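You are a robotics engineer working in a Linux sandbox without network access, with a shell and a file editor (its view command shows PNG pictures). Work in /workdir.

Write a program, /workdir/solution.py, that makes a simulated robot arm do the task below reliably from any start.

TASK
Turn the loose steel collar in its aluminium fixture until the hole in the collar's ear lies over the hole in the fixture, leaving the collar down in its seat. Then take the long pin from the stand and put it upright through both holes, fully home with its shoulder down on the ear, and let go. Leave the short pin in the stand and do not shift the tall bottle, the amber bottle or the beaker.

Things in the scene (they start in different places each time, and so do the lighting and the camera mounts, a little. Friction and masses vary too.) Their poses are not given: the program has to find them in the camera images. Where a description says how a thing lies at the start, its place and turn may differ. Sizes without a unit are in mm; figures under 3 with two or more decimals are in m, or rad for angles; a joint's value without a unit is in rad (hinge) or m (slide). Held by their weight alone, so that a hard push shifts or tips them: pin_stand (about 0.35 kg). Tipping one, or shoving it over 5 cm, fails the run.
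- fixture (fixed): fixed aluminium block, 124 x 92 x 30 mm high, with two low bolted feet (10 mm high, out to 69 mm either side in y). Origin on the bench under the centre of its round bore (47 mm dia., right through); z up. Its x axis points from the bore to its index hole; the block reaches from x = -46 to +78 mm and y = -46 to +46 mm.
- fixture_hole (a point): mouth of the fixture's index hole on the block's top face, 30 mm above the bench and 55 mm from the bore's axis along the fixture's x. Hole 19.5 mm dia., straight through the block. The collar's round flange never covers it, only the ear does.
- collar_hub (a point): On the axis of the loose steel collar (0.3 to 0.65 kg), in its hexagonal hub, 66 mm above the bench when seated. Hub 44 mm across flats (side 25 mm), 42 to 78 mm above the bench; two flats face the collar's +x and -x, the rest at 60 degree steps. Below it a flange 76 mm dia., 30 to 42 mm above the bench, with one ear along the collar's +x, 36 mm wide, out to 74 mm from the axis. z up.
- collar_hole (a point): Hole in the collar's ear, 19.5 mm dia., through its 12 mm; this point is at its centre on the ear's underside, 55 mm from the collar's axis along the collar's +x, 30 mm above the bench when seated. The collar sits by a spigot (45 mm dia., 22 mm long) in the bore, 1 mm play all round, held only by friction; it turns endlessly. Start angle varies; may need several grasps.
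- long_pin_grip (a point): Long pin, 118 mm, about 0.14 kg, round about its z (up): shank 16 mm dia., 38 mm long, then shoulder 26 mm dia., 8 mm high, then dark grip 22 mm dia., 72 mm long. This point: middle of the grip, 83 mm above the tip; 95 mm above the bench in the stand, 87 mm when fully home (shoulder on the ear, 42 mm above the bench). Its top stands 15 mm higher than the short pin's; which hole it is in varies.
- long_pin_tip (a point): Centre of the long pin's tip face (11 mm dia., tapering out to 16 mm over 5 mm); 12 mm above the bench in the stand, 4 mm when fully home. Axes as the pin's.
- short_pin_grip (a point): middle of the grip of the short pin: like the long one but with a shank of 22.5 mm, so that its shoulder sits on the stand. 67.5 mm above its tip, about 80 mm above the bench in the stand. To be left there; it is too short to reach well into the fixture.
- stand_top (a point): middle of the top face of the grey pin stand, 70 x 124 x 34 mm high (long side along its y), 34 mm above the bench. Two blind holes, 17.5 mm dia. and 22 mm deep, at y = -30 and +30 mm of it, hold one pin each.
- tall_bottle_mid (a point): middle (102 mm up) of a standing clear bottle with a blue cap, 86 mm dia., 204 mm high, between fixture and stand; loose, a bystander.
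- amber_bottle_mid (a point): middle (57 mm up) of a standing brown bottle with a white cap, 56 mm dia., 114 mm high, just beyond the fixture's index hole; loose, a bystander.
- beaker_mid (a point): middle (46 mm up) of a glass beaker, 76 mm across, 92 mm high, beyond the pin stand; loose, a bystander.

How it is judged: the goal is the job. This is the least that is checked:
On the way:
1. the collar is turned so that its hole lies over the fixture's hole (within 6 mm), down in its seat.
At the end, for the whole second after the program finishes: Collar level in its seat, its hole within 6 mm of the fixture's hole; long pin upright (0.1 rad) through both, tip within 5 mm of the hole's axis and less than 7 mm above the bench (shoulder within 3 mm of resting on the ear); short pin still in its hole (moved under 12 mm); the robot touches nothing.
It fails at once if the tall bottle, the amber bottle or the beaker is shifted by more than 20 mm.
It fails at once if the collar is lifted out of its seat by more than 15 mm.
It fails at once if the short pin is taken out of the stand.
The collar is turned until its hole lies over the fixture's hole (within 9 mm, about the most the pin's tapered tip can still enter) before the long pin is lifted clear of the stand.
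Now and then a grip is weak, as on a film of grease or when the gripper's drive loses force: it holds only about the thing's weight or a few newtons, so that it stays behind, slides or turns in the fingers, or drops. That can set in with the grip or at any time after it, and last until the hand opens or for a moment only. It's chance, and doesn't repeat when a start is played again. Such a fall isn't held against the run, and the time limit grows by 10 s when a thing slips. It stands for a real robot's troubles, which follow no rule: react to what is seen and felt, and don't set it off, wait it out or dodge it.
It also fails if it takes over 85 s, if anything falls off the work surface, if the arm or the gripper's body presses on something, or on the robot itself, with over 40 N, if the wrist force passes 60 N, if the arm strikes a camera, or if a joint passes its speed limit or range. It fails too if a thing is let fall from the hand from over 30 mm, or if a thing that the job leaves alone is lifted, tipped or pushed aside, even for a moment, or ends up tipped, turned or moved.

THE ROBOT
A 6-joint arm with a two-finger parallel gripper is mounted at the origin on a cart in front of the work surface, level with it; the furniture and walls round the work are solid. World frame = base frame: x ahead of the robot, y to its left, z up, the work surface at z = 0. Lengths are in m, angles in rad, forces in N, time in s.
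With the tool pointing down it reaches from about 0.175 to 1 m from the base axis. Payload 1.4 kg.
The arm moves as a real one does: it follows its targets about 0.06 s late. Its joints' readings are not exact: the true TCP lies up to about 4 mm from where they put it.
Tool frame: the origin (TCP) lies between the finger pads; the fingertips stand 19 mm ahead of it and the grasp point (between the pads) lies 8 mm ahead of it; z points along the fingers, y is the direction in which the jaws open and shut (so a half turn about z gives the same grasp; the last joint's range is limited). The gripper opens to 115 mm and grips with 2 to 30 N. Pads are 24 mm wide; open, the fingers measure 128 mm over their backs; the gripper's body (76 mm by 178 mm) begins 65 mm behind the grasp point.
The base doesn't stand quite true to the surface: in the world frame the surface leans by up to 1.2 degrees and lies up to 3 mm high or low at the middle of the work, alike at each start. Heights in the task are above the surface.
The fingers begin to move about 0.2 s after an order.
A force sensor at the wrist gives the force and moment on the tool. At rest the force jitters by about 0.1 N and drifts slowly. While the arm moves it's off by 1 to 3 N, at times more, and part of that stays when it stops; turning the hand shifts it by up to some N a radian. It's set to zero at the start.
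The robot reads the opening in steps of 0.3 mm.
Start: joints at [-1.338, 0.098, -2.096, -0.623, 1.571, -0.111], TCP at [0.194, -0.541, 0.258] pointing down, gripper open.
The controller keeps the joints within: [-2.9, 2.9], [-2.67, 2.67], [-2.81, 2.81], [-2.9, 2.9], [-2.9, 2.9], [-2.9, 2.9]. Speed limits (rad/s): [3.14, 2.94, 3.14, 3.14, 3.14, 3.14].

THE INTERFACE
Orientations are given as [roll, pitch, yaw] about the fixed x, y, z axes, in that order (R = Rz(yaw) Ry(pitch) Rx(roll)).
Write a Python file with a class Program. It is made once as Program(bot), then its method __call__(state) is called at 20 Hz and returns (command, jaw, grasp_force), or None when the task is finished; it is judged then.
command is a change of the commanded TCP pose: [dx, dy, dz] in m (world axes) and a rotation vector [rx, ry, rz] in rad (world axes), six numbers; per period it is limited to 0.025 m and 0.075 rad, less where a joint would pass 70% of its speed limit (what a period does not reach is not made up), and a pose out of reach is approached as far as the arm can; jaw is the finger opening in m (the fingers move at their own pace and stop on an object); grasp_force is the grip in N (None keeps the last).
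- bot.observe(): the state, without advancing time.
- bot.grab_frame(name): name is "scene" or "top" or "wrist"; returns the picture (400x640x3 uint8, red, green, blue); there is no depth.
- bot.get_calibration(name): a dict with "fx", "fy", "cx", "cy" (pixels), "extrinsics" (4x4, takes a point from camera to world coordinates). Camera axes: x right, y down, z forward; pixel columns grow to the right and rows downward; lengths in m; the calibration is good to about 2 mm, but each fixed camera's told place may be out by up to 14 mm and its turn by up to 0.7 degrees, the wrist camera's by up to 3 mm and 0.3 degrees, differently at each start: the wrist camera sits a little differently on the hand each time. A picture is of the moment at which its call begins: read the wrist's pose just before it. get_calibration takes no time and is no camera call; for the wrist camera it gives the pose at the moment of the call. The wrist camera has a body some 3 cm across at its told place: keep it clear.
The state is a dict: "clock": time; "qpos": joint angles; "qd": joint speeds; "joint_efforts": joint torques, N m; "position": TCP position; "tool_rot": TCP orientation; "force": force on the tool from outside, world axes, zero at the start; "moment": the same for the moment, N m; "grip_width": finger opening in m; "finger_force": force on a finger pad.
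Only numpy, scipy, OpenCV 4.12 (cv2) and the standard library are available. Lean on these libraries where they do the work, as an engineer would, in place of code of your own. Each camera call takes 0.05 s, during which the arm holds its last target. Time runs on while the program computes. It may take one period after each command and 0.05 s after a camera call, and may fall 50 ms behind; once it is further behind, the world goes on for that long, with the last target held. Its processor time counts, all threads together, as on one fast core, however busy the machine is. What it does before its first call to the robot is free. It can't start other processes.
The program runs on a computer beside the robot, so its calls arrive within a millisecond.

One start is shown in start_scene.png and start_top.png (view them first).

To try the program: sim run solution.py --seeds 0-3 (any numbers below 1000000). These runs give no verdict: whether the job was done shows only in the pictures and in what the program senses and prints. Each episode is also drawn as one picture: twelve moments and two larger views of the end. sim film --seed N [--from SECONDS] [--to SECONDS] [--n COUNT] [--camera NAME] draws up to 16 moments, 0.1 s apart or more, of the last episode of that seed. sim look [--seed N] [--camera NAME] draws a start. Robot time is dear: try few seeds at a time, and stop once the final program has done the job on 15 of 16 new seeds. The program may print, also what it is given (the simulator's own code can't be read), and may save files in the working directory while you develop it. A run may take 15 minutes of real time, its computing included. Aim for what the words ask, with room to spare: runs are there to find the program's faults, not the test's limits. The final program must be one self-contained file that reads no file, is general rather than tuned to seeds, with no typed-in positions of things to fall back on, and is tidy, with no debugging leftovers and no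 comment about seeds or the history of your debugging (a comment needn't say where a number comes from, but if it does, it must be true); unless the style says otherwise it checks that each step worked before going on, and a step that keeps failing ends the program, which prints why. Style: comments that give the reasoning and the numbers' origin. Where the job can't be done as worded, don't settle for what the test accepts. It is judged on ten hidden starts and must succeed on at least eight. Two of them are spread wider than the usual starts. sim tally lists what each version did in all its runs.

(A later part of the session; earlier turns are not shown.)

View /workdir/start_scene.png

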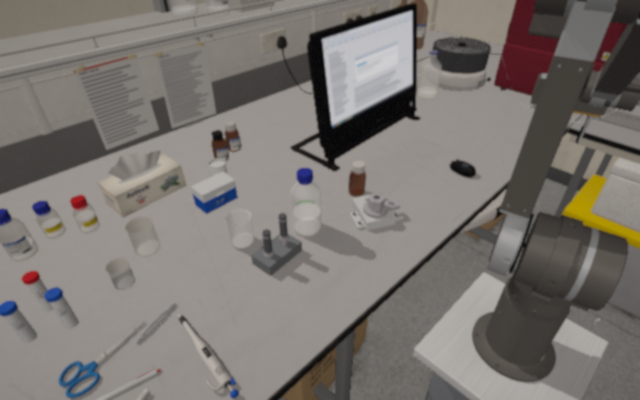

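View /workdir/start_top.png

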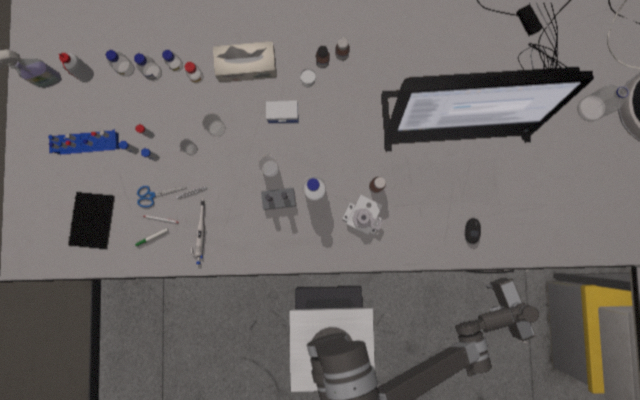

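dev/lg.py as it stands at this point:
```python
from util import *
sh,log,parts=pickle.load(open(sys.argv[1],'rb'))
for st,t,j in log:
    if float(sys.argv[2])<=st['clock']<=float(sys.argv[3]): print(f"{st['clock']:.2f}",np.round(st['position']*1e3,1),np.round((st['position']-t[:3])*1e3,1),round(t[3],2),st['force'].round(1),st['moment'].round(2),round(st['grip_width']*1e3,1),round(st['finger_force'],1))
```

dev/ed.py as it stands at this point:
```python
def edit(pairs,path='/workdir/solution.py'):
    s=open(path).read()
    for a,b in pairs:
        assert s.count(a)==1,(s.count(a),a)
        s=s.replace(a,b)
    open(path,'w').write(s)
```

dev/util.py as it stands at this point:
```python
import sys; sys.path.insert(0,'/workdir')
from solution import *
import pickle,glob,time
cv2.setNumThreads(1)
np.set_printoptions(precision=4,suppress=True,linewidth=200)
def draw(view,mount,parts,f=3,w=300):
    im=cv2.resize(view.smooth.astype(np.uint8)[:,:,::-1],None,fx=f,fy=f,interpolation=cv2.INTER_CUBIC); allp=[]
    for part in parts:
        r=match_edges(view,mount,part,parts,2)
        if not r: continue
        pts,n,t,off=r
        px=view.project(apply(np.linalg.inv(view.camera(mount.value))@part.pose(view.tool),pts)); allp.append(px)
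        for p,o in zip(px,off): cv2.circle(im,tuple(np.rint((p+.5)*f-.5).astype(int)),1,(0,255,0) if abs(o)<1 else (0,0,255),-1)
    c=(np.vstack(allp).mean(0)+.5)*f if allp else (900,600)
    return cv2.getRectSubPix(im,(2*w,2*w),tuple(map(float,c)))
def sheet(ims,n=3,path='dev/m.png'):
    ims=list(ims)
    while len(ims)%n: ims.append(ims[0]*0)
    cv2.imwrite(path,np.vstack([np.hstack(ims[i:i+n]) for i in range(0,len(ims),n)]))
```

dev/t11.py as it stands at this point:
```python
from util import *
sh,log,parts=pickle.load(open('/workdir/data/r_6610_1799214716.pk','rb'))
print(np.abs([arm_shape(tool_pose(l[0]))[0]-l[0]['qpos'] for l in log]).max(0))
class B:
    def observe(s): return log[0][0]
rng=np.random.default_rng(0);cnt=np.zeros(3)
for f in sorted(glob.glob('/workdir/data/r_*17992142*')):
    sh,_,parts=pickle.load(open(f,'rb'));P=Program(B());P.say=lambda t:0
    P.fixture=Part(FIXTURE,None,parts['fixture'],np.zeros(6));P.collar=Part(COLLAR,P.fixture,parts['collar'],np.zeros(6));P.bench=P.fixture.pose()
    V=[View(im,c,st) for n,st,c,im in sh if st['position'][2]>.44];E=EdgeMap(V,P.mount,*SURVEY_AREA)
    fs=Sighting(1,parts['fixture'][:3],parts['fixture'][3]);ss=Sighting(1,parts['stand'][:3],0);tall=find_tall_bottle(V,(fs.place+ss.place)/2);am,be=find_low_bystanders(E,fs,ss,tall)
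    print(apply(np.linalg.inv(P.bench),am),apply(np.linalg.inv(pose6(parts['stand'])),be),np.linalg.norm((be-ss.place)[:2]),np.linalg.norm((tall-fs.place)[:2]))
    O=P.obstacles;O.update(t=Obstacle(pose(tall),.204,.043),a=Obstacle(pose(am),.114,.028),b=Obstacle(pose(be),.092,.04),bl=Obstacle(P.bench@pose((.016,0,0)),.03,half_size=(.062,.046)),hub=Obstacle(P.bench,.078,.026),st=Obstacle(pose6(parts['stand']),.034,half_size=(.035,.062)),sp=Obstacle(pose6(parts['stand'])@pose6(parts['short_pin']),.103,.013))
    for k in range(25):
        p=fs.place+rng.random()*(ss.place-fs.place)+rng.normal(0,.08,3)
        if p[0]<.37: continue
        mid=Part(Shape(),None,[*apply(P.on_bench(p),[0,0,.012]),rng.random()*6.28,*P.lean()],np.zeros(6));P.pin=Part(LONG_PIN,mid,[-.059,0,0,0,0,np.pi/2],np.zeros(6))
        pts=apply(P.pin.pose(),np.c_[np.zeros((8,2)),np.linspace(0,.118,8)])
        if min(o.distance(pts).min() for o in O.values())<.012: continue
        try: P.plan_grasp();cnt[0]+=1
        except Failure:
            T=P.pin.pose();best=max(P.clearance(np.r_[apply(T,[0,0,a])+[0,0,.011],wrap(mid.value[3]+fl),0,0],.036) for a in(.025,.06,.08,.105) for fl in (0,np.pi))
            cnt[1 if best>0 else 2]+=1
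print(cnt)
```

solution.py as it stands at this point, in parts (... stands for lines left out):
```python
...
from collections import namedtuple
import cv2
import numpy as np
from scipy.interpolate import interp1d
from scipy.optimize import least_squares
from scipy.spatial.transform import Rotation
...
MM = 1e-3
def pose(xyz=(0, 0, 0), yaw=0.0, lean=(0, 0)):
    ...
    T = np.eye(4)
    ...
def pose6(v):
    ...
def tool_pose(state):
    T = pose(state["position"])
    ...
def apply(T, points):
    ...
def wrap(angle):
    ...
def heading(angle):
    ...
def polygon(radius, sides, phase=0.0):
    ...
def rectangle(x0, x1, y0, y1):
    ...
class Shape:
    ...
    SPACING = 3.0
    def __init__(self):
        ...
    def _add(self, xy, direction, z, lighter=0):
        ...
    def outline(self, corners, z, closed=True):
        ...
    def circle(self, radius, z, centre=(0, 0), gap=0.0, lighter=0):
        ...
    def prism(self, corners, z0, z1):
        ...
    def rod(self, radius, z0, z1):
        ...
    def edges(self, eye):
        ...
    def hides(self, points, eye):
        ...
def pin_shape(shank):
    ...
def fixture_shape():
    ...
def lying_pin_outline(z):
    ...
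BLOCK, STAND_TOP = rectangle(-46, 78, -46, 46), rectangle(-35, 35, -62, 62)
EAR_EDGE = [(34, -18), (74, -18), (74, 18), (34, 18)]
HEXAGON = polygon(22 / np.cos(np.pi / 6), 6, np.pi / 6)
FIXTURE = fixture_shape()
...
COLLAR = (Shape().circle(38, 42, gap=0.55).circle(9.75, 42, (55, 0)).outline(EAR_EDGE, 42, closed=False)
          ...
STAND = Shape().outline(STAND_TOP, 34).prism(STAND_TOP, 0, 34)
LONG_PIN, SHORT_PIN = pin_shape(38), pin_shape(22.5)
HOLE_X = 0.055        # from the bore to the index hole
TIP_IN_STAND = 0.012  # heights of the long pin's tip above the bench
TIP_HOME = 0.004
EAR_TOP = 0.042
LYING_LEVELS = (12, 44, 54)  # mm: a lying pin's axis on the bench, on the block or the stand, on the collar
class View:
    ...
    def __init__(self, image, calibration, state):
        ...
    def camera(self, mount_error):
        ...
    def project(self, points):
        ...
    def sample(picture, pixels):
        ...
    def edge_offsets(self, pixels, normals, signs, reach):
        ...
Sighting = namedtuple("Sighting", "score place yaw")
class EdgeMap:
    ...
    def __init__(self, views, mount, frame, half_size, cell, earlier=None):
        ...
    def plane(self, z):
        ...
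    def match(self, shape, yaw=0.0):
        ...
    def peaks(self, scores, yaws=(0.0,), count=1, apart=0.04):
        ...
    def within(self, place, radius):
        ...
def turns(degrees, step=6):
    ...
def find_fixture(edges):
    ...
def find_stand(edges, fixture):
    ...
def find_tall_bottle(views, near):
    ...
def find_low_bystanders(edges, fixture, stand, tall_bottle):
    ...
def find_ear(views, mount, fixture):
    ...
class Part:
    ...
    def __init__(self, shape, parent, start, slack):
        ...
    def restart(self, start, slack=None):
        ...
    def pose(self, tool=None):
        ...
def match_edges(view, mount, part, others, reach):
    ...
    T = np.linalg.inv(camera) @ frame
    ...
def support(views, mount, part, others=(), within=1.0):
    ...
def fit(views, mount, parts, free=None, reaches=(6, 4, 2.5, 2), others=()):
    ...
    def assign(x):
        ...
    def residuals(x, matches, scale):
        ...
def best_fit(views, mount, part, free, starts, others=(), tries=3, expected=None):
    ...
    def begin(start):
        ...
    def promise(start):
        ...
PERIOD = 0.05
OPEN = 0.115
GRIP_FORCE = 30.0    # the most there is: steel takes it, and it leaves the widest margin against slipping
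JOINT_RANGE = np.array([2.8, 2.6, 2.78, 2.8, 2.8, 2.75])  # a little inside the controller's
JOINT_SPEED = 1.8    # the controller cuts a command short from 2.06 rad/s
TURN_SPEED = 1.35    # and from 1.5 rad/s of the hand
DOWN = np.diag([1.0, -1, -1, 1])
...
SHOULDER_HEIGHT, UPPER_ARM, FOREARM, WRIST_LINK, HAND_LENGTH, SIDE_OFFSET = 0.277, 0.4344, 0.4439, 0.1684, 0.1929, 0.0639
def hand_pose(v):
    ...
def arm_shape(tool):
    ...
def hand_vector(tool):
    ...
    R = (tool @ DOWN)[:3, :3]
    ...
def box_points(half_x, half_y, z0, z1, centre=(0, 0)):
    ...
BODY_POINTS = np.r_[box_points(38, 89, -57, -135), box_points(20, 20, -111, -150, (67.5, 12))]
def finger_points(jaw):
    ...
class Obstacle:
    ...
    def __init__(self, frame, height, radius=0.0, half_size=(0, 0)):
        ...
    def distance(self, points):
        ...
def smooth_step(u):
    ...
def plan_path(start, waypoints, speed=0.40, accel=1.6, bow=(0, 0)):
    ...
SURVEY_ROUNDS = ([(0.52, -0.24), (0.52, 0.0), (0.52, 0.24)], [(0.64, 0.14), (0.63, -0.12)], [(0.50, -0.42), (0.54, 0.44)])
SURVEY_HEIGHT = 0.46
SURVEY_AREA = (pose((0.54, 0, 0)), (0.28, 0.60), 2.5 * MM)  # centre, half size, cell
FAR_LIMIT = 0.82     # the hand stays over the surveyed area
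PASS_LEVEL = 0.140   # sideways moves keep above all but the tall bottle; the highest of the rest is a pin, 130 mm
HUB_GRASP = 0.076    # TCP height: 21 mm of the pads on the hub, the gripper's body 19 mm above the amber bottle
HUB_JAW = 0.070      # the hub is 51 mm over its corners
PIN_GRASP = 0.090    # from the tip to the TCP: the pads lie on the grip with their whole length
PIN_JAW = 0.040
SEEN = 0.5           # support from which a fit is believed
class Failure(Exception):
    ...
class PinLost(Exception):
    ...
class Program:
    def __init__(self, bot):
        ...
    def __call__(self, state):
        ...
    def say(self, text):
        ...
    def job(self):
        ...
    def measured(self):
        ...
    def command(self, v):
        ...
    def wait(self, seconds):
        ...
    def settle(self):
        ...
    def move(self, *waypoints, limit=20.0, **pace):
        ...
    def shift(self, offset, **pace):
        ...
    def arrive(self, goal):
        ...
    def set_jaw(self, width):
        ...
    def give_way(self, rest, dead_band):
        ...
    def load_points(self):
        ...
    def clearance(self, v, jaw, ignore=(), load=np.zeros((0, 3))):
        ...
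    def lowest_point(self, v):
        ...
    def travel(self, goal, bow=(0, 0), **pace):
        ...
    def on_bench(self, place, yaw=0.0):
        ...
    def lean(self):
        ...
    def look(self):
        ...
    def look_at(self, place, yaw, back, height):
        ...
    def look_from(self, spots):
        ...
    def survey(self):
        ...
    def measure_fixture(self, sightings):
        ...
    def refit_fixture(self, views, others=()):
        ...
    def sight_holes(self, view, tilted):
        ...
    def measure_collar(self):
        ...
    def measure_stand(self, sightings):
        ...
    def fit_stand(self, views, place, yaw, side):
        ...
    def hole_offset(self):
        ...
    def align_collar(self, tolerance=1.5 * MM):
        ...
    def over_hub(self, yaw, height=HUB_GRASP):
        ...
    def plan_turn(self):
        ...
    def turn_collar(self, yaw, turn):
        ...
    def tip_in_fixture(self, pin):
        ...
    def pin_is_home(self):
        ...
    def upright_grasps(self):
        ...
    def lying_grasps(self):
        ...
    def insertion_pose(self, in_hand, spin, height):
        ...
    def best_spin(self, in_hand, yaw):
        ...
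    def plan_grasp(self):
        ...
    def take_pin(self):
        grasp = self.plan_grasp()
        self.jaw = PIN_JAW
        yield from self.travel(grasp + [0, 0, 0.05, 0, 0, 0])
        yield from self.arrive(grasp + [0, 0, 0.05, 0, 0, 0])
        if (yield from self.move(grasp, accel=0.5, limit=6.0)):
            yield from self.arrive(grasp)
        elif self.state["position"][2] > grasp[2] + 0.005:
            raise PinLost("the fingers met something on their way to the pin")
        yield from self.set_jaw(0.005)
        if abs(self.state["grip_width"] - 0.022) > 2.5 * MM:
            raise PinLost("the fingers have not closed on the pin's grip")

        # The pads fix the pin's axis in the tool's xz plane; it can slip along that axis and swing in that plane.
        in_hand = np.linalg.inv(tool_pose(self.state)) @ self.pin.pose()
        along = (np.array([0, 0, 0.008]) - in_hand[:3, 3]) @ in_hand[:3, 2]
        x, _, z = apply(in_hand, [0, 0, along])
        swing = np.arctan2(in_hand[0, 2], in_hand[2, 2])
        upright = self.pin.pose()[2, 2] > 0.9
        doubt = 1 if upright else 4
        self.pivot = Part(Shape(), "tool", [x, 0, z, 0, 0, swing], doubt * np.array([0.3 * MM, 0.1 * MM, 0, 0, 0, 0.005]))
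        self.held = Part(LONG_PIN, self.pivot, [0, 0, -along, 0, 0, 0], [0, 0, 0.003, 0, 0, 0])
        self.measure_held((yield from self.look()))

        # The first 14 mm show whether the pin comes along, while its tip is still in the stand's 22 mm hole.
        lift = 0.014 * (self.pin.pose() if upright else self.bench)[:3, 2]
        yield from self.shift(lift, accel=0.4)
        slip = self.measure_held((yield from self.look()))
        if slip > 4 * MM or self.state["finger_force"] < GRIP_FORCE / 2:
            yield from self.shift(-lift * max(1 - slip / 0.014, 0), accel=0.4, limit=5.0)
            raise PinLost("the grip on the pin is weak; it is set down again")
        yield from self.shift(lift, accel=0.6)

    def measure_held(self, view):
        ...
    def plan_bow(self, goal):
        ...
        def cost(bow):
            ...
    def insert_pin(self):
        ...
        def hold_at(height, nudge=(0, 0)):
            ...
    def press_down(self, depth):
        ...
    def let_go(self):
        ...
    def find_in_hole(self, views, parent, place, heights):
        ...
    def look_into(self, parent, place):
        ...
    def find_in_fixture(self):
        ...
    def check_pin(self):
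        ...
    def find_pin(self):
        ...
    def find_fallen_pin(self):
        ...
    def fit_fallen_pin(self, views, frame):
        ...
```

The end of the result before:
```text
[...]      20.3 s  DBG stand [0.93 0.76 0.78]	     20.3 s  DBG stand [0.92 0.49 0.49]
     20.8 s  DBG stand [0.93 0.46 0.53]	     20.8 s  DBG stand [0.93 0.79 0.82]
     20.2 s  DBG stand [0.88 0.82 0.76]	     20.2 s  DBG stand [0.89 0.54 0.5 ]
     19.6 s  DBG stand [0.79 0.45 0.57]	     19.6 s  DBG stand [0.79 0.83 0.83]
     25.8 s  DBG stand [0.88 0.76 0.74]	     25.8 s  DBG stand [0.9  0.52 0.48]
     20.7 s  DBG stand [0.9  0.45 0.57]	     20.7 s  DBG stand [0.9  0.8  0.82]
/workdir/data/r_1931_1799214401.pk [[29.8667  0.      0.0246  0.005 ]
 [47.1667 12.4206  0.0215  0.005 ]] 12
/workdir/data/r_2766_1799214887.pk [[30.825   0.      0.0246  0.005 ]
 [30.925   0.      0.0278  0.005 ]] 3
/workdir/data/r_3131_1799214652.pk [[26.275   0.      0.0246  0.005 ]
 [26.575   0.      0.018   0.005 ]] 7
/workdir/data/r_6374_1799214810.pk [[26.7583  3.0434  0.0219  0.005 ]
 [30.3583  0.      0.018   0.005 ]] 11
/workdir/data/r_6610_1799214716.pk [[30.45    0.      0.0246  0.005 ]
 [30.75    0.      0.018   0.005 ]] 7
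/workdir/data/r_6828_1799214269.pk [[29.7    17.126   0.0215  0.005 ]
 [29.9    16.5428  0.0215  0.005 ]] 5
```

```bash
cd /workdir; python3 dev/lg.py data/r_6828_1799214269.pk 29.3 30.4; echo; python3 dev/lg.py data/r_6374_1799214810.pk 26.3 28; echo;  python3 dev/lg.py data/r_1931_1799214401.pk 46.7 47.5; grep -B8 INJECT dev/out_32.txt
```

```text
29.30 [635.1 274.8  97.7] [ 0.2 -0.3  0.8] -1.0 [ 0.  -0.1 -0. ] [ 0.01  0.01 -0.01] 36.4 0.0
29.35 [635.1 274.9  97.8] [ 0.2 -0.3  0.8] -1.0 [ 0.1 -0.1  0.1] [ 0.01 -0.   -0.  ] 30.2 0.0
29.40 [635.1 274.8  97.7] [ 0.3 -0.4  0.8] -1.0 [-1.8 -0.5  1.6] [-0.15  0.38 -0.01] 22.9 1.4
29.45 [635.1 274.9  97.7] [ 0.2 -0.3  0.7] -1.0 [-0.1 -0.4  0.5] [-0.05  0.03  0.  ] 21.5 30.0
29.50 [635.1 274.9  97.7] [ 0.2 -0.3  0.8] -1.0 [-0.2 -0.3  0.6] [-0.06  0.05  0.  ] 21.5 30.0
29.55 [635.1 275.   97.7] [ 0.2 -0.2  0.8] -1.0 [-0.2 -0.5  0.7] [-0.08  0.07 -0.01] 21.5 30.0
29.60 [635.1 275.   97.7] [ 0.2 -0.2  0.6] -1.0 [-0.2 -0.6  0.9] [-0.1   0.06 -0.01] 21.5 30.0
29.70 [635.  275.   97.7] [ 0.2 -0.2 -0.3] -1.0 [-0.3 -0.3  0.9] [-0.08  0.08  0.  ] 21.5 17.1
29.75 [635.  275.   97.6] [ 0.2 -0.2 -2.2] -1.0 [-0.2 -0.4  1.4] [-0.04  0.07  0.  ] 21.5 16.6
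29.80 [634.8 275.   97.6] [-0.  -0.3 -4.9] -1.0 [ 0.3  0.1 -0.1] [ 0.03 -0.06  0.  ] 21.5 16.6
29.85 [634.2 274.8  97.9] [-0.7 -0.5 -7.4] -1.0 [-0.2 -0.1 -2. ] [0.01 0.   0.01] 21.5 16.5
29.90 [633.8 274.8  99.7] [-1.  -0.6 -8.3] -1.0 [ 0.4 -0.1 -2.3] [ 0.09 -0.13 -0.01] 21.5 16.5
29.95 [633.8 274.8 102.8] [-1.  -0.5 -7.1] -1.0 [ 0.1  0.  -2.2] [ 0.06 -0.08  0.  ] 21.5 30.0
30.00 [634.  275.  106.4] [-0.8 -0.4 -4.4] -1.0 [-0.3  0.  -2.5] [0.01 0.01 0.  ] 21.5 30.0
30.05 [634.5 275.2 109.9] [-0.3 -0.2 -1. ] -1.0 [ 0.2  0.3 -2. ] [0.01 0.   0.  ] 21.5 30.0
30.10 [635.  275.4 112.3] [0.2 0.  1.4] -1.0 [-1.3 -0.  -1.7] [-0.06  0.26 -0.01] 21.5 30.0
30.15 [635.1 275.5 113.1] [0.3 0.1 1.9] -1.0 [-0.8 -0.1 -1.8] [-0.04  0.2  -0.  ] 21.5 30.0
30.25 [635.  275.4 112.7] [ 0.2 -0.   0. ] -1.0 [-0.5 -0.2 -2.2] [ 0.01  0.09 -0.  ] 21.5 30.0
30.30 [635.  275.4 112.6] [ 0.2 -0.1 -3. ] -1.0 [-0.2 -0.  -2.2] [ 0.02  0.03 -0.  ] 21.5 30.0
30.35 [634.6 275.3 112.5] [-0.3 -0.2 -6.6] -1.0 [-0.   0.2 -2.7] [0.01 0.   0.  ] 21.5 30.0
30.40 [633.9 275.1 113.4] [-0.9 -0.5 -8.9] -1.0 [-0.3 -0.1 -2.6] [ 0.03 -0.03  0.  ] 21.5 30.0

26.31 [459.  271.4  99.7] [ 0.  -0.   1.1] 1.63 [0.2 0.4 0.2] [ 0.04 -0.    0.  ] 39.9 0.0
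26.36 [459.  271.4  99.7] [ 0.1 -0.   1.1] 1.63 [0.2 0.4 0.2] [0.04 0.   0.  ] 36.4 0.0
26.41 [459.  271.4  99.7] [ 0. -0.  1.] 1.63 [0.1 0.5 0.2] [0.05 0.   0.01] 30.2 0.0
26.46 [459.  271.4  99.7] [ 0.  -0.   1.1] 1.63 [0.2 0.4 0.3] [ 0.05  0.   -0.01] 22.9 0.0
26.51 [459.  271.4  99.7] [0. 0. 1.] 1.63 [ 0.3  0.4 -0. ] [ 0.04 -0.02  0.  ] 21.5 30.0
26.56 [459.  271.4  99.7] [0. 0. 1.] 1.63 [0.2 0.5 0.1] [ 0.04 -0.02  0.  ] 21.5 30.0
26.61 [459.  271.4  99.7] [0. 0. 1.] 1.63 [0.3 0.4 0.2] [ 0.04 -0.01  0.  ] 21.5 30.0
26.66 [459.  271.4  99.7] [0.1 0.1 0.9] 1.63 [0.2 0.4 1.2] [ 0.03  0.03 -0.  ] 21.5 30.0
26.76 [459.  271.4  99.6] [ 0.1  0.  -0.2] 1.63 [0.1 0.4 0.6] [0.03 0.04 0.  ] 21.9 3.0
26.81 [459.  271.4  99.5] [ 0.  -0.1 -2.1] 1.63 [0.1 0.5 0.3] [ 0.04  0.03 -0.  ] 21.9 2.8
26.86 [458.9 271.3  99.6] [-0.1 -0.2 -4.7] 1.63 [ 0.4  0.6 -0.3] [ 0.04 -0.04  0.01] 21.9 2.8
26.91 [458.3 271.1 100.1] [-0.6 -0.5 -7. ] 1.63 [ 0.3  0.3 -0.9] [ 0.05 -0.04  0.  ] 21.9 2.8
26.96 [458.1 271.  102.1] [-0.9 -0.6 -7.7] 1.63 [ 0.9  0.7 -1.9] [ 0.09 -0.21  0.01] 21.5 30.2
27.01 [458.2 271.  105.3] [-0.7 -0.6 -6.3] 1.63 [ 0.2  0.6 -1. ] [0.04 0.   0.  ] 21.5 30.0
27.06 [458.6 271.2 109. ] [-0.3 -0.4 -3.5] 1.63 [ 0.5  0.3 -1. ] [ 0.03  0.   -0.  ] 21.5 30.0
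27.11 [459.2 271.5 112.4] [ 0.3 -0.2 -0.2] 1.63 [ 0.3  0.5 -0.2] [ 0.01  0.07 -0.01] 21.5 30.0
27.16 [459.5 271.6 114.5] [ 0.6 -0.   1.8] 1.63 [-0.9  0.  -0.3] [-0.05  0.24  0.  ] 21.5 30.0
27.21 [459.5 271.6 115. ] [ 0.6 -0.   2.1] 1.63 [-0.8 -0.  -0.7] [-0.05  0.23  0.  ] 21.5 30.0
27.31 [459.4 271.6 114.4] [ 0.4 -0.1 -0.1] 1.63 [ 0.2  0.3 -1. ] [ 0.02  0.03 -0.  ] 21.5 30.0
27.36 [459.2 271.5 114. ] [ 0.3 -0.3 -3.3] 1.63 [ 0.3  0.4 -1. ] [ 0.04 -0.01 -0.  ] 21.5 30.0
27.41 [458.7 271.3 113.9] [-0.2 -0.6 -6.9] 1.63 [ 0.4  0.5 -1.3] [ 0.04  0.01 -0.01] 21.5 30.0
27.46 [458.2 271.  115.1] [-0.7 -0.9 -8.9] 1.63 [ 1.   1.  -1.7] [ 0.13 -0.23 -0.  ] 21.5 30.0
27.51 [458.1 271.  118.2] [-0.8 -0.9 -7.8] 1.63 [ 0.2  0.6 -1.3] [ 0.07 -0.07  0.  ] 21.5 30.0
27.56 [458.5 271.2 122.5] [-0.4 -0.7 -4.1] 1.63 [ 0.4  0.5 -1.3] [0.02 0.01 0.01] 21.5 30.0
27.61 [459.3 271.6 126.7] [ 0.4 -0.3  0. ] 1.63 [ 0.   0.3 -0.5] [ 0.04  0.01 -0.01] 21.5 30.0
27.66 [460.  272.  129.4] [1.2 0.1 2.4] 1.63 [ 0.2  0.2 -0.3] [ 0.04 -0.01 -0.  ] 21.5 30.0
27.71 [460.2 272.2 130. ] [1.3 0.2 1. ] 1.63 [ 0.4  0.5 -0.5] [ 0.05 -0.02  0.01] 21.5 30.0
27.76 [459.8 272.  129.6] [ 0.9  0.1 -4.1] 1.63 [ 0.5  0.6 -0.9] [ 0.04 -0.02 -0.  ] 21.5 30.0
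27.81 [458.9 271.6 129.2] [  0.   -0.3 -12. ] 1.63 [ 0.1  0.6 -1.7] [ 0.04  0.   -0.01] 21.5 30.0
27.86 [457.5 271.  130.5] [ -1.4  -0.9 -21.1] 1.63 [-0.2  0.  -2.4] [ 0.03  0.   -0.01] 21.5 30.0
27.91 [456.5 270.5 135.4] [ -2.4  -1.4 -28.6] 1.63 [ 0.2 -0.1 -2.2] [ 0.03  0.01 -0.  ] 21.5 30.0
27.96 [456.1 270.4 144.3] [ -2.8  -1.5 -33.4] 1.63 [ 0.5 -0.1 -1.7] [ 0.04  0.   -0.01] 21.5 30.0

46.72 [679.4 -32.3  26.6] [ 0.2 -0.3  0.7] 1.78 [ 1.1 -0.4  0. ] [-0.23 -0.06  0.03] 22.9 0.0
46.77 [679.4 -32.3  26.7] [ 0.2 -0.3  0.7] 1.78 [ 1.3 -0.5  0.3] [-0.2  -0.06  0.02] 21.2 30.0
46.82 [679.4 -32.3  26.7] [ 0.2 -0.3  0.7] 1.78 [ 1.3 -0.5  0.3] [-0.2  -0.08  0.01] 21.2 30.0
46.87 [679.4 -32.3  26.6] [ 0.2 -0.3  0.7] 1.78 [ 1.2 -0.5  0.4] [-0.2  -0.08  0.02] 21.2 30.0
46.92 [679.4 -32.2  26.7] [ 0.2 -0.3  0.6] 1.78 [ 1.1 -0.4  0.5] [-0.18 -0.06  0.03] 21.5 15.3
47.02 [679.4 -32.3  26.6] [ 0.2 -0.3 -0.4] 1.78 [ 1.2 -0.6  1.2] [-0.14 -0.06  0.01] 21.5 12.5
47.07 [679.4 -32.3  26.6] [ 0.2 -0.4 -2.3] 1.78 [ 1.3 -0.5  1.1] [-0.15 -0.07  0.02] 21.5 12.4
47.12 [679.2 -32.2  26.7] [ 0.1 -0.4 -4.8] 1.78 [ 1.6 -0.8 -0.3] [-0.26 -0.15 -0.02] 21.5 12.4
47.17 [678.5 -32.1  27.1] [-0.6 -0.3 -7.3] 1.78 [ 1.2 -0.5 -1.1] [-0.33 -0.11  0.  ] 21.5 12.4
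47.22 [677.8 -31.9  28.8] [-1.3 -0.3 -8.2] 1.78 [ 0.7 -0.3 -2.4] [-0.44 -0.1   0.03] 21.2 30.0
47.27 [677.6 -31.9  31.7] [-1.5 -0.3 -7.1] 1.78 [ 0.9 -0.3 -1.9] [-0.41 -0.09  0.03] 21.2 30.0
47.32 [678.  -32.   35.4] [-1.1 -0.4 -4.3] 1.78 [ 0.9 -0.  -1.9] [-0.39 -0.09  0.03] 21.2 30.0
47.37 [678.7 -32.2  38.9] [-0.4 -0.6 -1. ] 1.78 [ 0.8 -0.3 -1.3] [-0.39 -0.1   0.02] 21.2 30.0
47.42 [679.2 -32.3  41.2] [ 0.2 -0.7  1.3] 1.78 [ 1.  -0.3 -1.2] [-0.38 -0.1   0.02] 21.2 30.0
47.47 [679.4 -32.3  42. ] [ 0.4 -0.7  1.8] 1.78 [ 1.1 -0.5 -1.3] [-0.39 -0.11  0.02] 21.2 30.0
     18.2 s  DBG turned 0.043722 29.897584319114685 [ 1.1387  1.2971 -0.0985] [0.0002 0.0001 0.0008 0.     0.     0.    ]
     19.9 s  DBG refit [0.8  0.85] [ 0.     -0.0001 -0.0004 -0.0001  0.      0.    ] [-0.0002  0.0015  0.    ]
     19.9 s  the holes are 1.5 mm apart after 1 grasp(s)
     22.7 s  DBG stand [0.79 0.46 0.57]
     22.7 s  DBG stand [0.79 0.8  0.81]
     22.7 s  DBG grasp 0.026114761598020016 [ 0.459   0.2714  0.0987  1.631  -0.0195 -0.0024]
     26.7 s  DBG held 0.76 [-0.0001 -0.      3.1398] -0.0832
     27.2 s  DBG held 0.75 [-0.      0.      3.1417] -0.0855
    INJECT drop at 29.8083 [0.549  0.1037 0.2339]
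```

```bash
cd /workdir/dev; python3 - <<'E'
from ed import edit
edit([('self.state["finger_force"] < GRIP_FORCE / 2','self.state["finger_force"] < 0.8 * GRIP_FORCE')])
E
cat > t15.py <<'E'
from util import *
sh,log,parts=pickle.load(open('/workdir/data/r_6610_1799214716.pk','rb'))
class B:
    def observe(s): return log[0][0]
rng=np.random.default_rng(0)
for d in (.115,.12,.125,.13,.14,.15):
  res=[]
  for k in range(16):
    P=Program(B());P.say=lambda t:0
    P.fixture=Part(FIXTURE,None,[rng.uniform(.36,.69),rng.uniform(-.35,.4),0,rng.uniform(-.6,.6),0,0],np.zeros(6));P.collar=Part(COLLAR,P.fixture,[0,0,0,rng.choice([-1,1])*rng.uniform(2,3.1),0,0],np.zeros(6));P.bench=P.fixture.pose()
    a=rng.choice([-1,1])*rng.uniform(.8,3.1)
    P.obstacles.update(t=Obstacle(P.bench@pose((*d*heading(a),0)),.204,.043),a=Obstacle(P.bench@pose((.14,0,0)),.114,.028))
    n=0
    try:
        while abs(wrap(P.collar.value[3]))>.01 and n<12:
            y,t=P.plan_turn();P.collar.value[3]+=t;P.target[3]=y+t;n+=1
    except Failure: n=-1
    res.append(n)
  print(d,res)
E
python3 t15.py
cat > weak.py <<'E'

_Q=Program
class Program(_Q):
    _on=False; _done=False; _k=0
    def turn_collar(s,*a):
        if MODE=='hub' and not s._done: s._on=True; print('INJECT')
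        yield from super().turn_collar(*a)
        if s._on: s._on=False; s._done=True
    def take_pin(s):
        if MODE=='lift' and not s._done: s._on=True; print('INJECT')
        yield from super().take_pin()
    def plan_bow(s,g):
        if MODE in('carry','slide') and not s._done: s._on=True; print('INJECT')
        return super().plan_bow(g)
    def let_go(s):
        if s._on: s._on=False; s._done=True
        yield from super().let_go()
    def __call__(s,st):
        r=super().__call__(st)
        if r is not None and s._on:
            s._k+=1
            if MODE=='slide': return (r[0],0.0225,r[2]) if s._k==25 else r
            return r[0],r[1],2.0
        return r
E
cat > wk.sh <<'E'
cd /workdir; (cat solution.py; echo "MODE='$2'"; cat dev/weak.py dev/hook.py) > dev/trial_$1.py; sim run dev/trial_$1.py --seeds $1 > dev/out_$1.txt; sed -n '1,2p;/INJECT/,$p' dev/out_$1.txt | cut -c1-160
E
bash wk.sh 41 hub; bash wk.sh 51 lift; bash wk.sh 52 carry; bash wk.sh 53 slide
```

```text
0.115 [3, -1, 3, 4, 4, 3, 3, 3, 3, 3, 3, 4, 3, 3, 3, 4]
0.12 [3, 4, 4, -1, 3, 3, 3, 3, 3, 3, 3, 3, 3, 4, 3, 3]
0.125 [3, 3, 3, 3, 3, 3, 3, 3, 3, 3, 3, 3, -1, 3, 3, 3]
0.13 [3, 3, 3, 3, 3, 3, 3, 3, 3, 2, 3, 3, 2, -1, 3, 3]
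0.14 [3, 3, 2, 3, 3, 3, 3, 3, 3, 3, 2, 3, 4, 2, 2, 3]
0.15 [3, 2, 2, 3, 3, 2, 2, 3, 2, 3, 3, 3, 2, 2, 2, 2]
seed 41: ran (38.48 s, 1.88 s of it while the program computed)
  peaks (forces smoothed over 0.04 s; joint_speed as a share of its limit): {'wrist_N': 6.79, 'joint_speed': 0.58}
    INJECT
     15.7 s  DBG turned 0.044069 2.000923566520214 [0.2992 0.6468 0.4723] [0. 0. 0. 0. 0. 0.]
     17.7 s  DBG refit [0.77 0.78] [-0.0001  0.0003 -0.0007 -0.0001  0.      0.    ] [0.0006 0.0003 0.    ]
     17.7 s  the holes are 0.7 mm apart after 1 grasp(s)
     21.1 s  DBG stand [0.95 0.77 0.69]
     21.1 s  DBG stand [0.82 0.32 0.44]
     21.1 s  DBG grasp 0.0261269182788033 [ 0.5217 -0.1501  0.1065 -1.2057 -0.0244 -0.0027]
     25.5 s  DBG held 0.84 [ 0.0006 -0.0001 -3.1411] -0.0816
     26.0 s  DBG held 0.82 [ 0.0005 -0.     -3.1432] -0.0818
     29.4 s  DBG held 0.76 [ 0.0005 -0.0001 -3.1428] -0.0819
     30.4 s  DBG held 0.76 [ 0.0005 -0.0001 -3.1423] -0.0817
     30.4 s  DBG sight [0.74 0.78] [0.0003 0.     0.     0.     0.     0.    ]
     33.5 s  DBG held 0.83 [ 0.0004 -0.     -3.145 ] -0.0820
     33.5 s  DBG pressed True [0.0007 0.0003 0.0021] 0.0004
     36.7 s  DBG refit [0.76 0.81] [ 0.0005 -0.0002  0.0002  0.0021  0.      0.    ] [0.0002 0.0005 0.    ]
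     36.7 s  DBG in hole 0.7430555555555556 [0.055  0.0007 0.0021 0.     0.0032 0.0122]
     36.7 s  done: the pin is home and the hand is clear
    data/r_7322_1799215335.pk
seed 41 drawn, picture: /workdir/pics/film_28_41.png
1 run
seed 51: ran (44.57 s, 2.37 s of it while the program computed)
  peaks (forces smoothed over 0.04 s; joint_speed as a share of its limit): {'wrist_N': 12.76, 'joint_speed': 0.45}
    INJECT
     20.2 s  DBG grasp 0.02584369939375302 [ 0.5     0.1714  0.0959  1.2454 -0.0192 -0.003 ]
     24.2 s  DBG held 0.80 [-0.0001  0.      3.1414] -0.0828
     24.8 s  DBG held 0.82 [-0.0001  0.      3.1381] -0.0831
     25.3 s  the grip on the pin is weak; it is set down again
     28.4 s  DBG in hole 0.8066666666666666 [-0.0004  0.0301  0.012   0.      0.0046  0.0016]
     28.4 s  DBG grasp 0.02570761499199562 [ 0.4997  0.1714  0.0963  1.2451 -0.0194 -0.0034]
     32.1 s  DBG held 0.79 [-0.0001  0.     -3.141 ] -0.0819
     32.6 s  DBG held 0.77 [-0.0001  0.     -3.1421] -0.0819
     35.5 s  DBG held 0.75 [-0.0001 -0.     -3.1415] -0.0818
     36.5 s  DBG held 0.79 [-0.0001  0.     -3.1414] -0.0819
     36.5 s  DBG sight [0.8  0.67] [ 0.0001 -0.0006  0.0002  0.      0.      0.    ]
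     39.4 s  DBG held 0.92 [-0.0003  0.     -3.1476] -0.0824
     39.4 s  DBG pressed True [0.0011 0.0001 0.0011] 0.0008
     42.6 s  DBG refit [0.73 0.88] [ 0.0002 -0.0006 -0.0001  0.0011  0.      0.    ] [-0.0002 -0.0006  0.    ]
     42.6 s  DBG in hole 0.7773972602739726 [ 0.0556 -0.0002  0.0016  0.      0.0015  0.0089]
     42.6 s  done: the pin is home and the hand is clear
    data/r_3044_1799215384.pk
seed 51 drawn, picture: /workdir/pics/film_29_51.png
1 run
seed 52: ran (36.68 s, 1.93 s of it while the program computed)
  peaks (forces smoothed over 0.04 s; joint_speed as a share of its limit): {'wrist_N': 4.42, 'joint_speed': 0.57}
    INJECT
     27.5 s  DBG held 0.83 [-0.0004  0.      3.1427] -0.0832
     28.5 s  DBG held 0.86 [-0.0004 -0.      3.1426] -0.0831
     28.5 s  DBG sight [0.76 0.94] [ 0.0002 -0.0006  0.0003  0.      0.      0.    ]
     31.6 s  DBG held 0.94 [-0.0004 -0.      3.1399] -0.0794
     31.6 s  DBG pressed False [-0.0001  0.0005 -0.0001] 0.0037
     34.8 s  DBG refit [0.8  0.85] [ 0.0003 -0.0006  0.0003  0.0006  0.      0.    ] [0.     0.0005 0.    ]
     34.8 s  DBG in hole 0.7671232876712328 [ 0.055   0.0002  0.002   0.     -0.002   0.0137]
     34.8 s  done: the pin is home and the hand is clear
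    data/r_5790_1799215443.pk
seed 52 drawn, picture: /workdir/pics/film_30_52.png
1 run
seed 53: ran (37.68 s, 2.02 s of it while the program computed)
  peaks (forces smoothed over 0.04 s; joint_speed as a share of its limit): {'wrist_N': 8.82, 'joint_speed': 0.58}
    INJECT
     28.9 s  DBG held 0.71 [-0.0003  0.      3.1385] -0.0856
     29.9 s  DBG held 0.76 [-0.0003  0.      3.1385] -0.0858
     29.9 s  DBG sight [0.71 0.77] [ 0.0006  0.0001 -0.0005  0.      0.      0.    ]
     32.7 s  DBG held 0.78 [-0.0004  0.      3.1348] -0.0863
     32.7 s  DBG pressed True [ 0.0005 -0.0002  0.0027] 0.0007
     35.9 s  DBG refit [0.75 0.82] [ 0.0006  0.0003 -0.0002  0.001   0.      0.    ] [ 0.0002 -0.0006  0.    ]
     35.9 s  DBG in hole 0.8020833333333334 [ 0.0547 -0.      0.0027  0.      0.0083  0.0102]
     35.9 s  done: the pin is home and the hand is clear
    data/r_7998_1799215498.pk
seed 53 drawn, picture: /workdir/pics/film_31_53.png
1 run
```

```bash
cd /workdir/dev; sed -i 's/    except Failure: n=-1/    except Failure: print(d,P.fixture.value[:4],a,n,P.collar.value[3],"".join("#" if P.clearance(P.over_hub(y),.07)<0 else "." for y in np.radians(np.arange(-180,180,4)))); n=-1/' t15.py; python3 t15.py | grep '#'; sed -i 's/0.0225,r\[2\]) if s._k==25/0.0228,r[2]) if s._k in (20,28,36,44)/' weak.py; bash wk.sh 54 slide
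```

```text
0.115 [0.5602 0.1971 0.     0.0523] 0.8062985503913407 1 2.160801898635291 #########...............######################......################.#####################
0.12 [0.6101 0.0346 0.     0.5149] -0.9533870201643333 1 -2.578361837183531 #####.#####################.......###############..#####################............######
0.125 [ 0.4796 -0.0369  0.      0.0497] -0.8006915872459227 1 2.157244308416412 ######################........##############...####################...............########
0.13 [ 0.5514 -0.2067  0.      0.5706] -1.707717533263208 1 2.2433351925333973 ################...........##########.....###################.................############
seed 54: ran (43.43 s, 3.08 s of it while the program computed)
  peaks (forces smoothed over 0.04 s; joint_speed as a share of its limit): {'wrist_N': 18.65, 'joint_speed': 0.45}
    INJECT
     30.1 s  DBG held 0.39 [ 0.0003  0.     -3.1427] -0.1158
     30.1 s  DBG held 0.49 [ 0.0002  0.0001 -3.2048] -0.1161
     31.4 s  DBG held 0.43 [ 0.0001  0.0001 -3.1451] -0.1164
     31.4 s  DBG held 0.52 [ 0.0002  0.     -3.2046] -0.1156
     31.4 s  DBG sight [0.75 0.45] [0.0008 0.0003 0.0003 0.     0.     0.    ]
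     32.8 s  DBG held 0.70 [ 0.0003  0.0001 -3.198 ] -0.1163
     32.8 s  DBG pressed True [ 0.005  -0.0028  0.042 ] 0.0011
     32.8 s  the pin has stopped 38 mm short; drawing back
     33.3 s  DBG held 0.48 [ 0.0002  0.0001 -3.2008] -0.1160
     33.3 s  DBG held 0.48 [ 0.0002  0.0001 -3.2008] -0.1160
     33.3 s  DBG sight [0.74 0.54] [0.0009 0.0002 0.0003 0.     0.     0.    ]
     34.8 s  DBG held 0.72 [ 0.0003  0.0001 -3.1964] -0.1163
     34.8 s  DBG pressed True [ 0.007  -0.0034  0.0427] 0.0005
     34.8 s  the pin has stopped 39 mm short; drawing back
     35.3 s  DBG held 0.44 [ 0.0002  0.0001 -3.2023] -0.1161
     35.3 s  DBG held 0.44 [ 0.0002  0.0001 -3.2023] -0.1161
     35.3 s  DBG sight [0.73 0.58] [0.0009 0.0002 0.0004 0.     0.     0.    ]
     38.5 s  DBG held 0.74 [ 0.0001  0.0001 -3.2012] -0.1169
     38.5 s  DBG pressed True [-0.0008 -0.0016  0.0047] 0.0007
     41.6 s  DBG refit [0.73 0.89] [ 0.0006  0.     -0.0004  0.0017  0.      0.    ] [-0.0002 -0.0003  0.    ]
     41.6 s  DBG in hole 0.8062283737024222 [ 0.0543 -0.0009  0.0031  0.      0.0115  0.0091]
     41.6 s  done: the pin is home and the hand is clear
    data/r_4594_1799215575.pk
seed 54 drawn, picture: /workdir/pics/film_32_54.png
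1 run
```

```bash
cd /workdir; cat > dev/t16.py <<'E'
from util import *
s_,log,parts=pickle.load(open('data/r_4594_1799215575.pk','rb'));mount=Part(Shape(),None,parts['mount'],np.zeros(6))
ims=[]
for n,st,c,im in s_:
  if 30<st['clock']<33:
    v=View(im,c,st)
    for sw in (0,-.06,.06):
      pv=Part(Shape(),'tool',[0,0,.008,0,0,-np.pi+sw],[.0003,.0001,0,0,0,0.03]);h=Part(LONG_PIN,pv,[0,0,-.116,0,0,0],[0,0,.003,0,0,0])
      print(fit([v],mount,[h],[pv,h],(4,2.5,2)),pv.value,h.value[2]); 
      if sw<=0: ims.append(draw(v,mount,[h],5,300))
sheet(ims[::2]+ims[1::2],3)
E
python3 dev/t16.py; python3 dev/lg.py data/r_4594_1799215575.pk 31.5 37 | awk 'NR%3==0'
```

View /workdir/dev/m.png

```text
[np.float64(0.44086021505376344)] [-0.0002  0.0001  0.008   0.      0.     -3.1623] -0.11740691341384249
[np.float64(0.5647058823529412)] [-0.0001  0.      0.008   0.      0.     -3.2159] -0.11715239494091159
[np.float64(0.30927835051546393)] [-0.0001  0.      0.008   0.      0.     -3.0929] -0.11747103063542098
[np.float64(0.4175824175824176)] [-0.0002  0.0001  0.008   0.      0.     -3.1528] -0.11755143724122323
[np.float64(0.49411764705882355)] [-0.      0.      0.008   0.      0.     -3.2077] -0.11677946643877521
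[np.float64(0.34408602150537637)] [-0.0001  0.      0.008   0.      0.     -3.1168] -0.11687049074107723
[np.float64(0.7011494252873564)] [-0.0002  0.0001  0.008   0.      0.     -3.1884] -0.11720512991328312
[np.float64(0.6896551724137931)] [-0.0001  0.0001  0.008   0.      0.     -3.1922] -0.11716588953489046
[np.float64(0.3711340206185567)] [-0.      0.      0.008   0.      0.     -3.0816] -0.1178295904255477
31.88 [ 440.3 -239.5  153.1] [  0.8  -0.5 -13. ] 0.1 [ 0.8  0.6 -2.8] [ 0.1  -0.03 -0.01] 21.2 30.0
32.03 [ 439.9 -239.1  171.8] [ 0.4 -0.4 -3.6] 0.1 [ 0.4  0.2 -1. ] [ 0.07  0.03 -0.02] 21.2 30.0
32.18 [ 440.3 -239.4  180.2] [ 0.8 -0.7  4.8] 0.1 [ 0.3  0.2 -1.5] [ 0.04  0.03 -0.01] 21.2 30.0
32.33 [ 439.4 -238.7  175.4] [-0.1 -0.   0. ] 0.1 [ 0.8  0.1 -1.8] [ 0.03  0.04 -0.01] 21.2 30.0
32.48 [ 439.3 -238.6  174.5] [-0.   0.1  2.8] 0.1 [ 0.7  0.3 -1.4] [ 0.03  0.03 -0.01] 21.2 30.0
32.63 [ 439.9 -239.   171.9] [ 0.5 -0.3  4.3] 0.1 [ 0.2  0.7 -0.8] [ 0.05  0.08 -0.01] 21.2 30.0
32.78 [ 442.3 -240.2  171.1] [ 2.9 -1.4  3. ] 0.1 [-1.7  3.7 18.9] [0.9  0.26 0.05] 21.2 30.1
32.98 [ 440.9 -239.5  171.4] [0. 0. 0.] 0.1 [0.3 0.7 4.8] [ 0.13  0.06 -0.01] 21.2 30.0
33.13 [ 441.7 -239.9  173.9] [ 0.8 -0.4  2.4] 0.1 [ 1.3  0.2 -0.9] [ 0.   -0.04 -0.03] 21.2 30.0
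33.28 [ 441.4 -239.6  171.8] [ 0.1 -0.4 -0.8] 0.1 [0.1 0.7 4.7] [ 0.1   0.08 -0.  ] 21.2 30.0
33.74 [ 440.6 -237.3  172.7] [-2.   1.1 -3.4] 0.1 [-0.3  0.4 -2.8] [ 0.08  0.1  -0.01] 21.2 30.0
33.89 [ 443.3 -238.1  178.1] [0.1 0.  0.2] 0.1 [ 0.7 -0.  -1.3] [ 0.01  0.01 -0.02] 21.2 30.0
34.04 [ 443.2 -238.1  177.5] [0.7 0.3 1.4] 0.1 [ 0.6  0.1 -1.6] [ 0.03  0.03 -0.01] 21.2 30.0
34.19 [ 442.4 -238.1  174.8] [-0.   0.1 -0.2] 0.1 [ 0.5  0.4 -2. ] [ 0.04  0.04 -0.02] 21.2 30.0
34.34 [ 442.1 -238.4  174.7] [-0.4  0.1 -1.3] 0.1 [ 0.5  0.3 -1.7] [ 0.04  0.03 -0.02] 21.2 30.0
34.49 [ 442.2 -238.8  175.4] [ 0. -0.  3.] 0.1 [ 0.6  0.3 -1.7] [ 0.04  0.04 -0.01] 21.2 30.0
34.64 [ 443.  -239.5  173.6] [ 0.8 -0.6  5.4] 0.1 [ 0.4  0.3 -1.4] [ 0.04  0.03 -0.02] 21.2 30.0
34.79 [ 444.8 -240.5  171.8] [ 2.7 -1.6  3. ] 0.1 [-1.2  3.6 17.6] [0.87 0.2  0.03] 21.2 30.1
34.99 [ 443.  -239.9  172.1] [0. 0. 0.] 0.1 [ 1.2 -0.7  0.1] [-0.06 -0.04 -0.02] 21.2 30.0
35.14 [ 443.3 -240.7  174.8] [ 0.3 -0.7  2.7] 0.1 [ 0.9  0.4 -1.2] [-0.   -0.03 -0.01] 21.2 30.0
35.29 [ 442.8 -240.3  172. ] [ 0.9 -0.5 -0.7] 0.1 [0.4 0.6 0.8] [ 0.09  0.05 -0.01] 21.2 30.0
35.74 [ 440.2 -239.8  174.1] [ 3.7 -0.7 -2. ] 0.1 [ 0.9  0.2 -2.1] [ 0.03  0.02 -0.01] 21.2 30.0
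35.89 [ 436.5 -239.2  178.9] [-0.  -0.   0.2] 0.1 [ 0.8  0.4 -1.2] [ 0.04  0.02 -0.01] 21.2 30.0
36.04 [ 436.5 -239.2  177.1] [ 0.  -0.1  0.8] 0.1 [ 0.5  0.6 -1.3] [ 0.04  0.04 -0.01] 21.2 30.0
36.19 [ 436.4 -239.1  173.6] [-0.  -0.1 -2.5] 0.1 [ 0.7  0.4 -1.9] [ 0.03  0.03 -0.02] 21.2 30.0
36.34 [ 436.5 -239.2  173.5] [ 0.  -0.1 -1.7] 0.1 [ 0.6  0.3 -1.9] [ 0.03  0.03 -0.02] 21.2 30.0
36.49 [ 437.1 -239.6  176.5] [ 0.6 -0.5  0.3] 0.1 [ 0.9  0.3 -1.4] [ 0.03  0.03 -0.02] 21.2 30.0
36.64 [ 437.2 -239.7  177.8] [ 0.3 -0.2  0.7] 0.1 [ 0.5  0.5 -1.7] [ 0.04  0.03 -0.02] 21.2 30.0
36.79 [ 436.5 -239.2  177. ] [ 0.  -0.1  0.8] 0.1 [ 0.5  0.5 -1.7] [ 0.03  0.04 -0.02] 21.2 30.0
36.94 [ 436.1 -238.9  175.2] [-0.4  0.3  3.2] 0.1 [ 0.7  0.5 -1.4] [ 0.04  0.04 -0.02] 21.2 30.0
```

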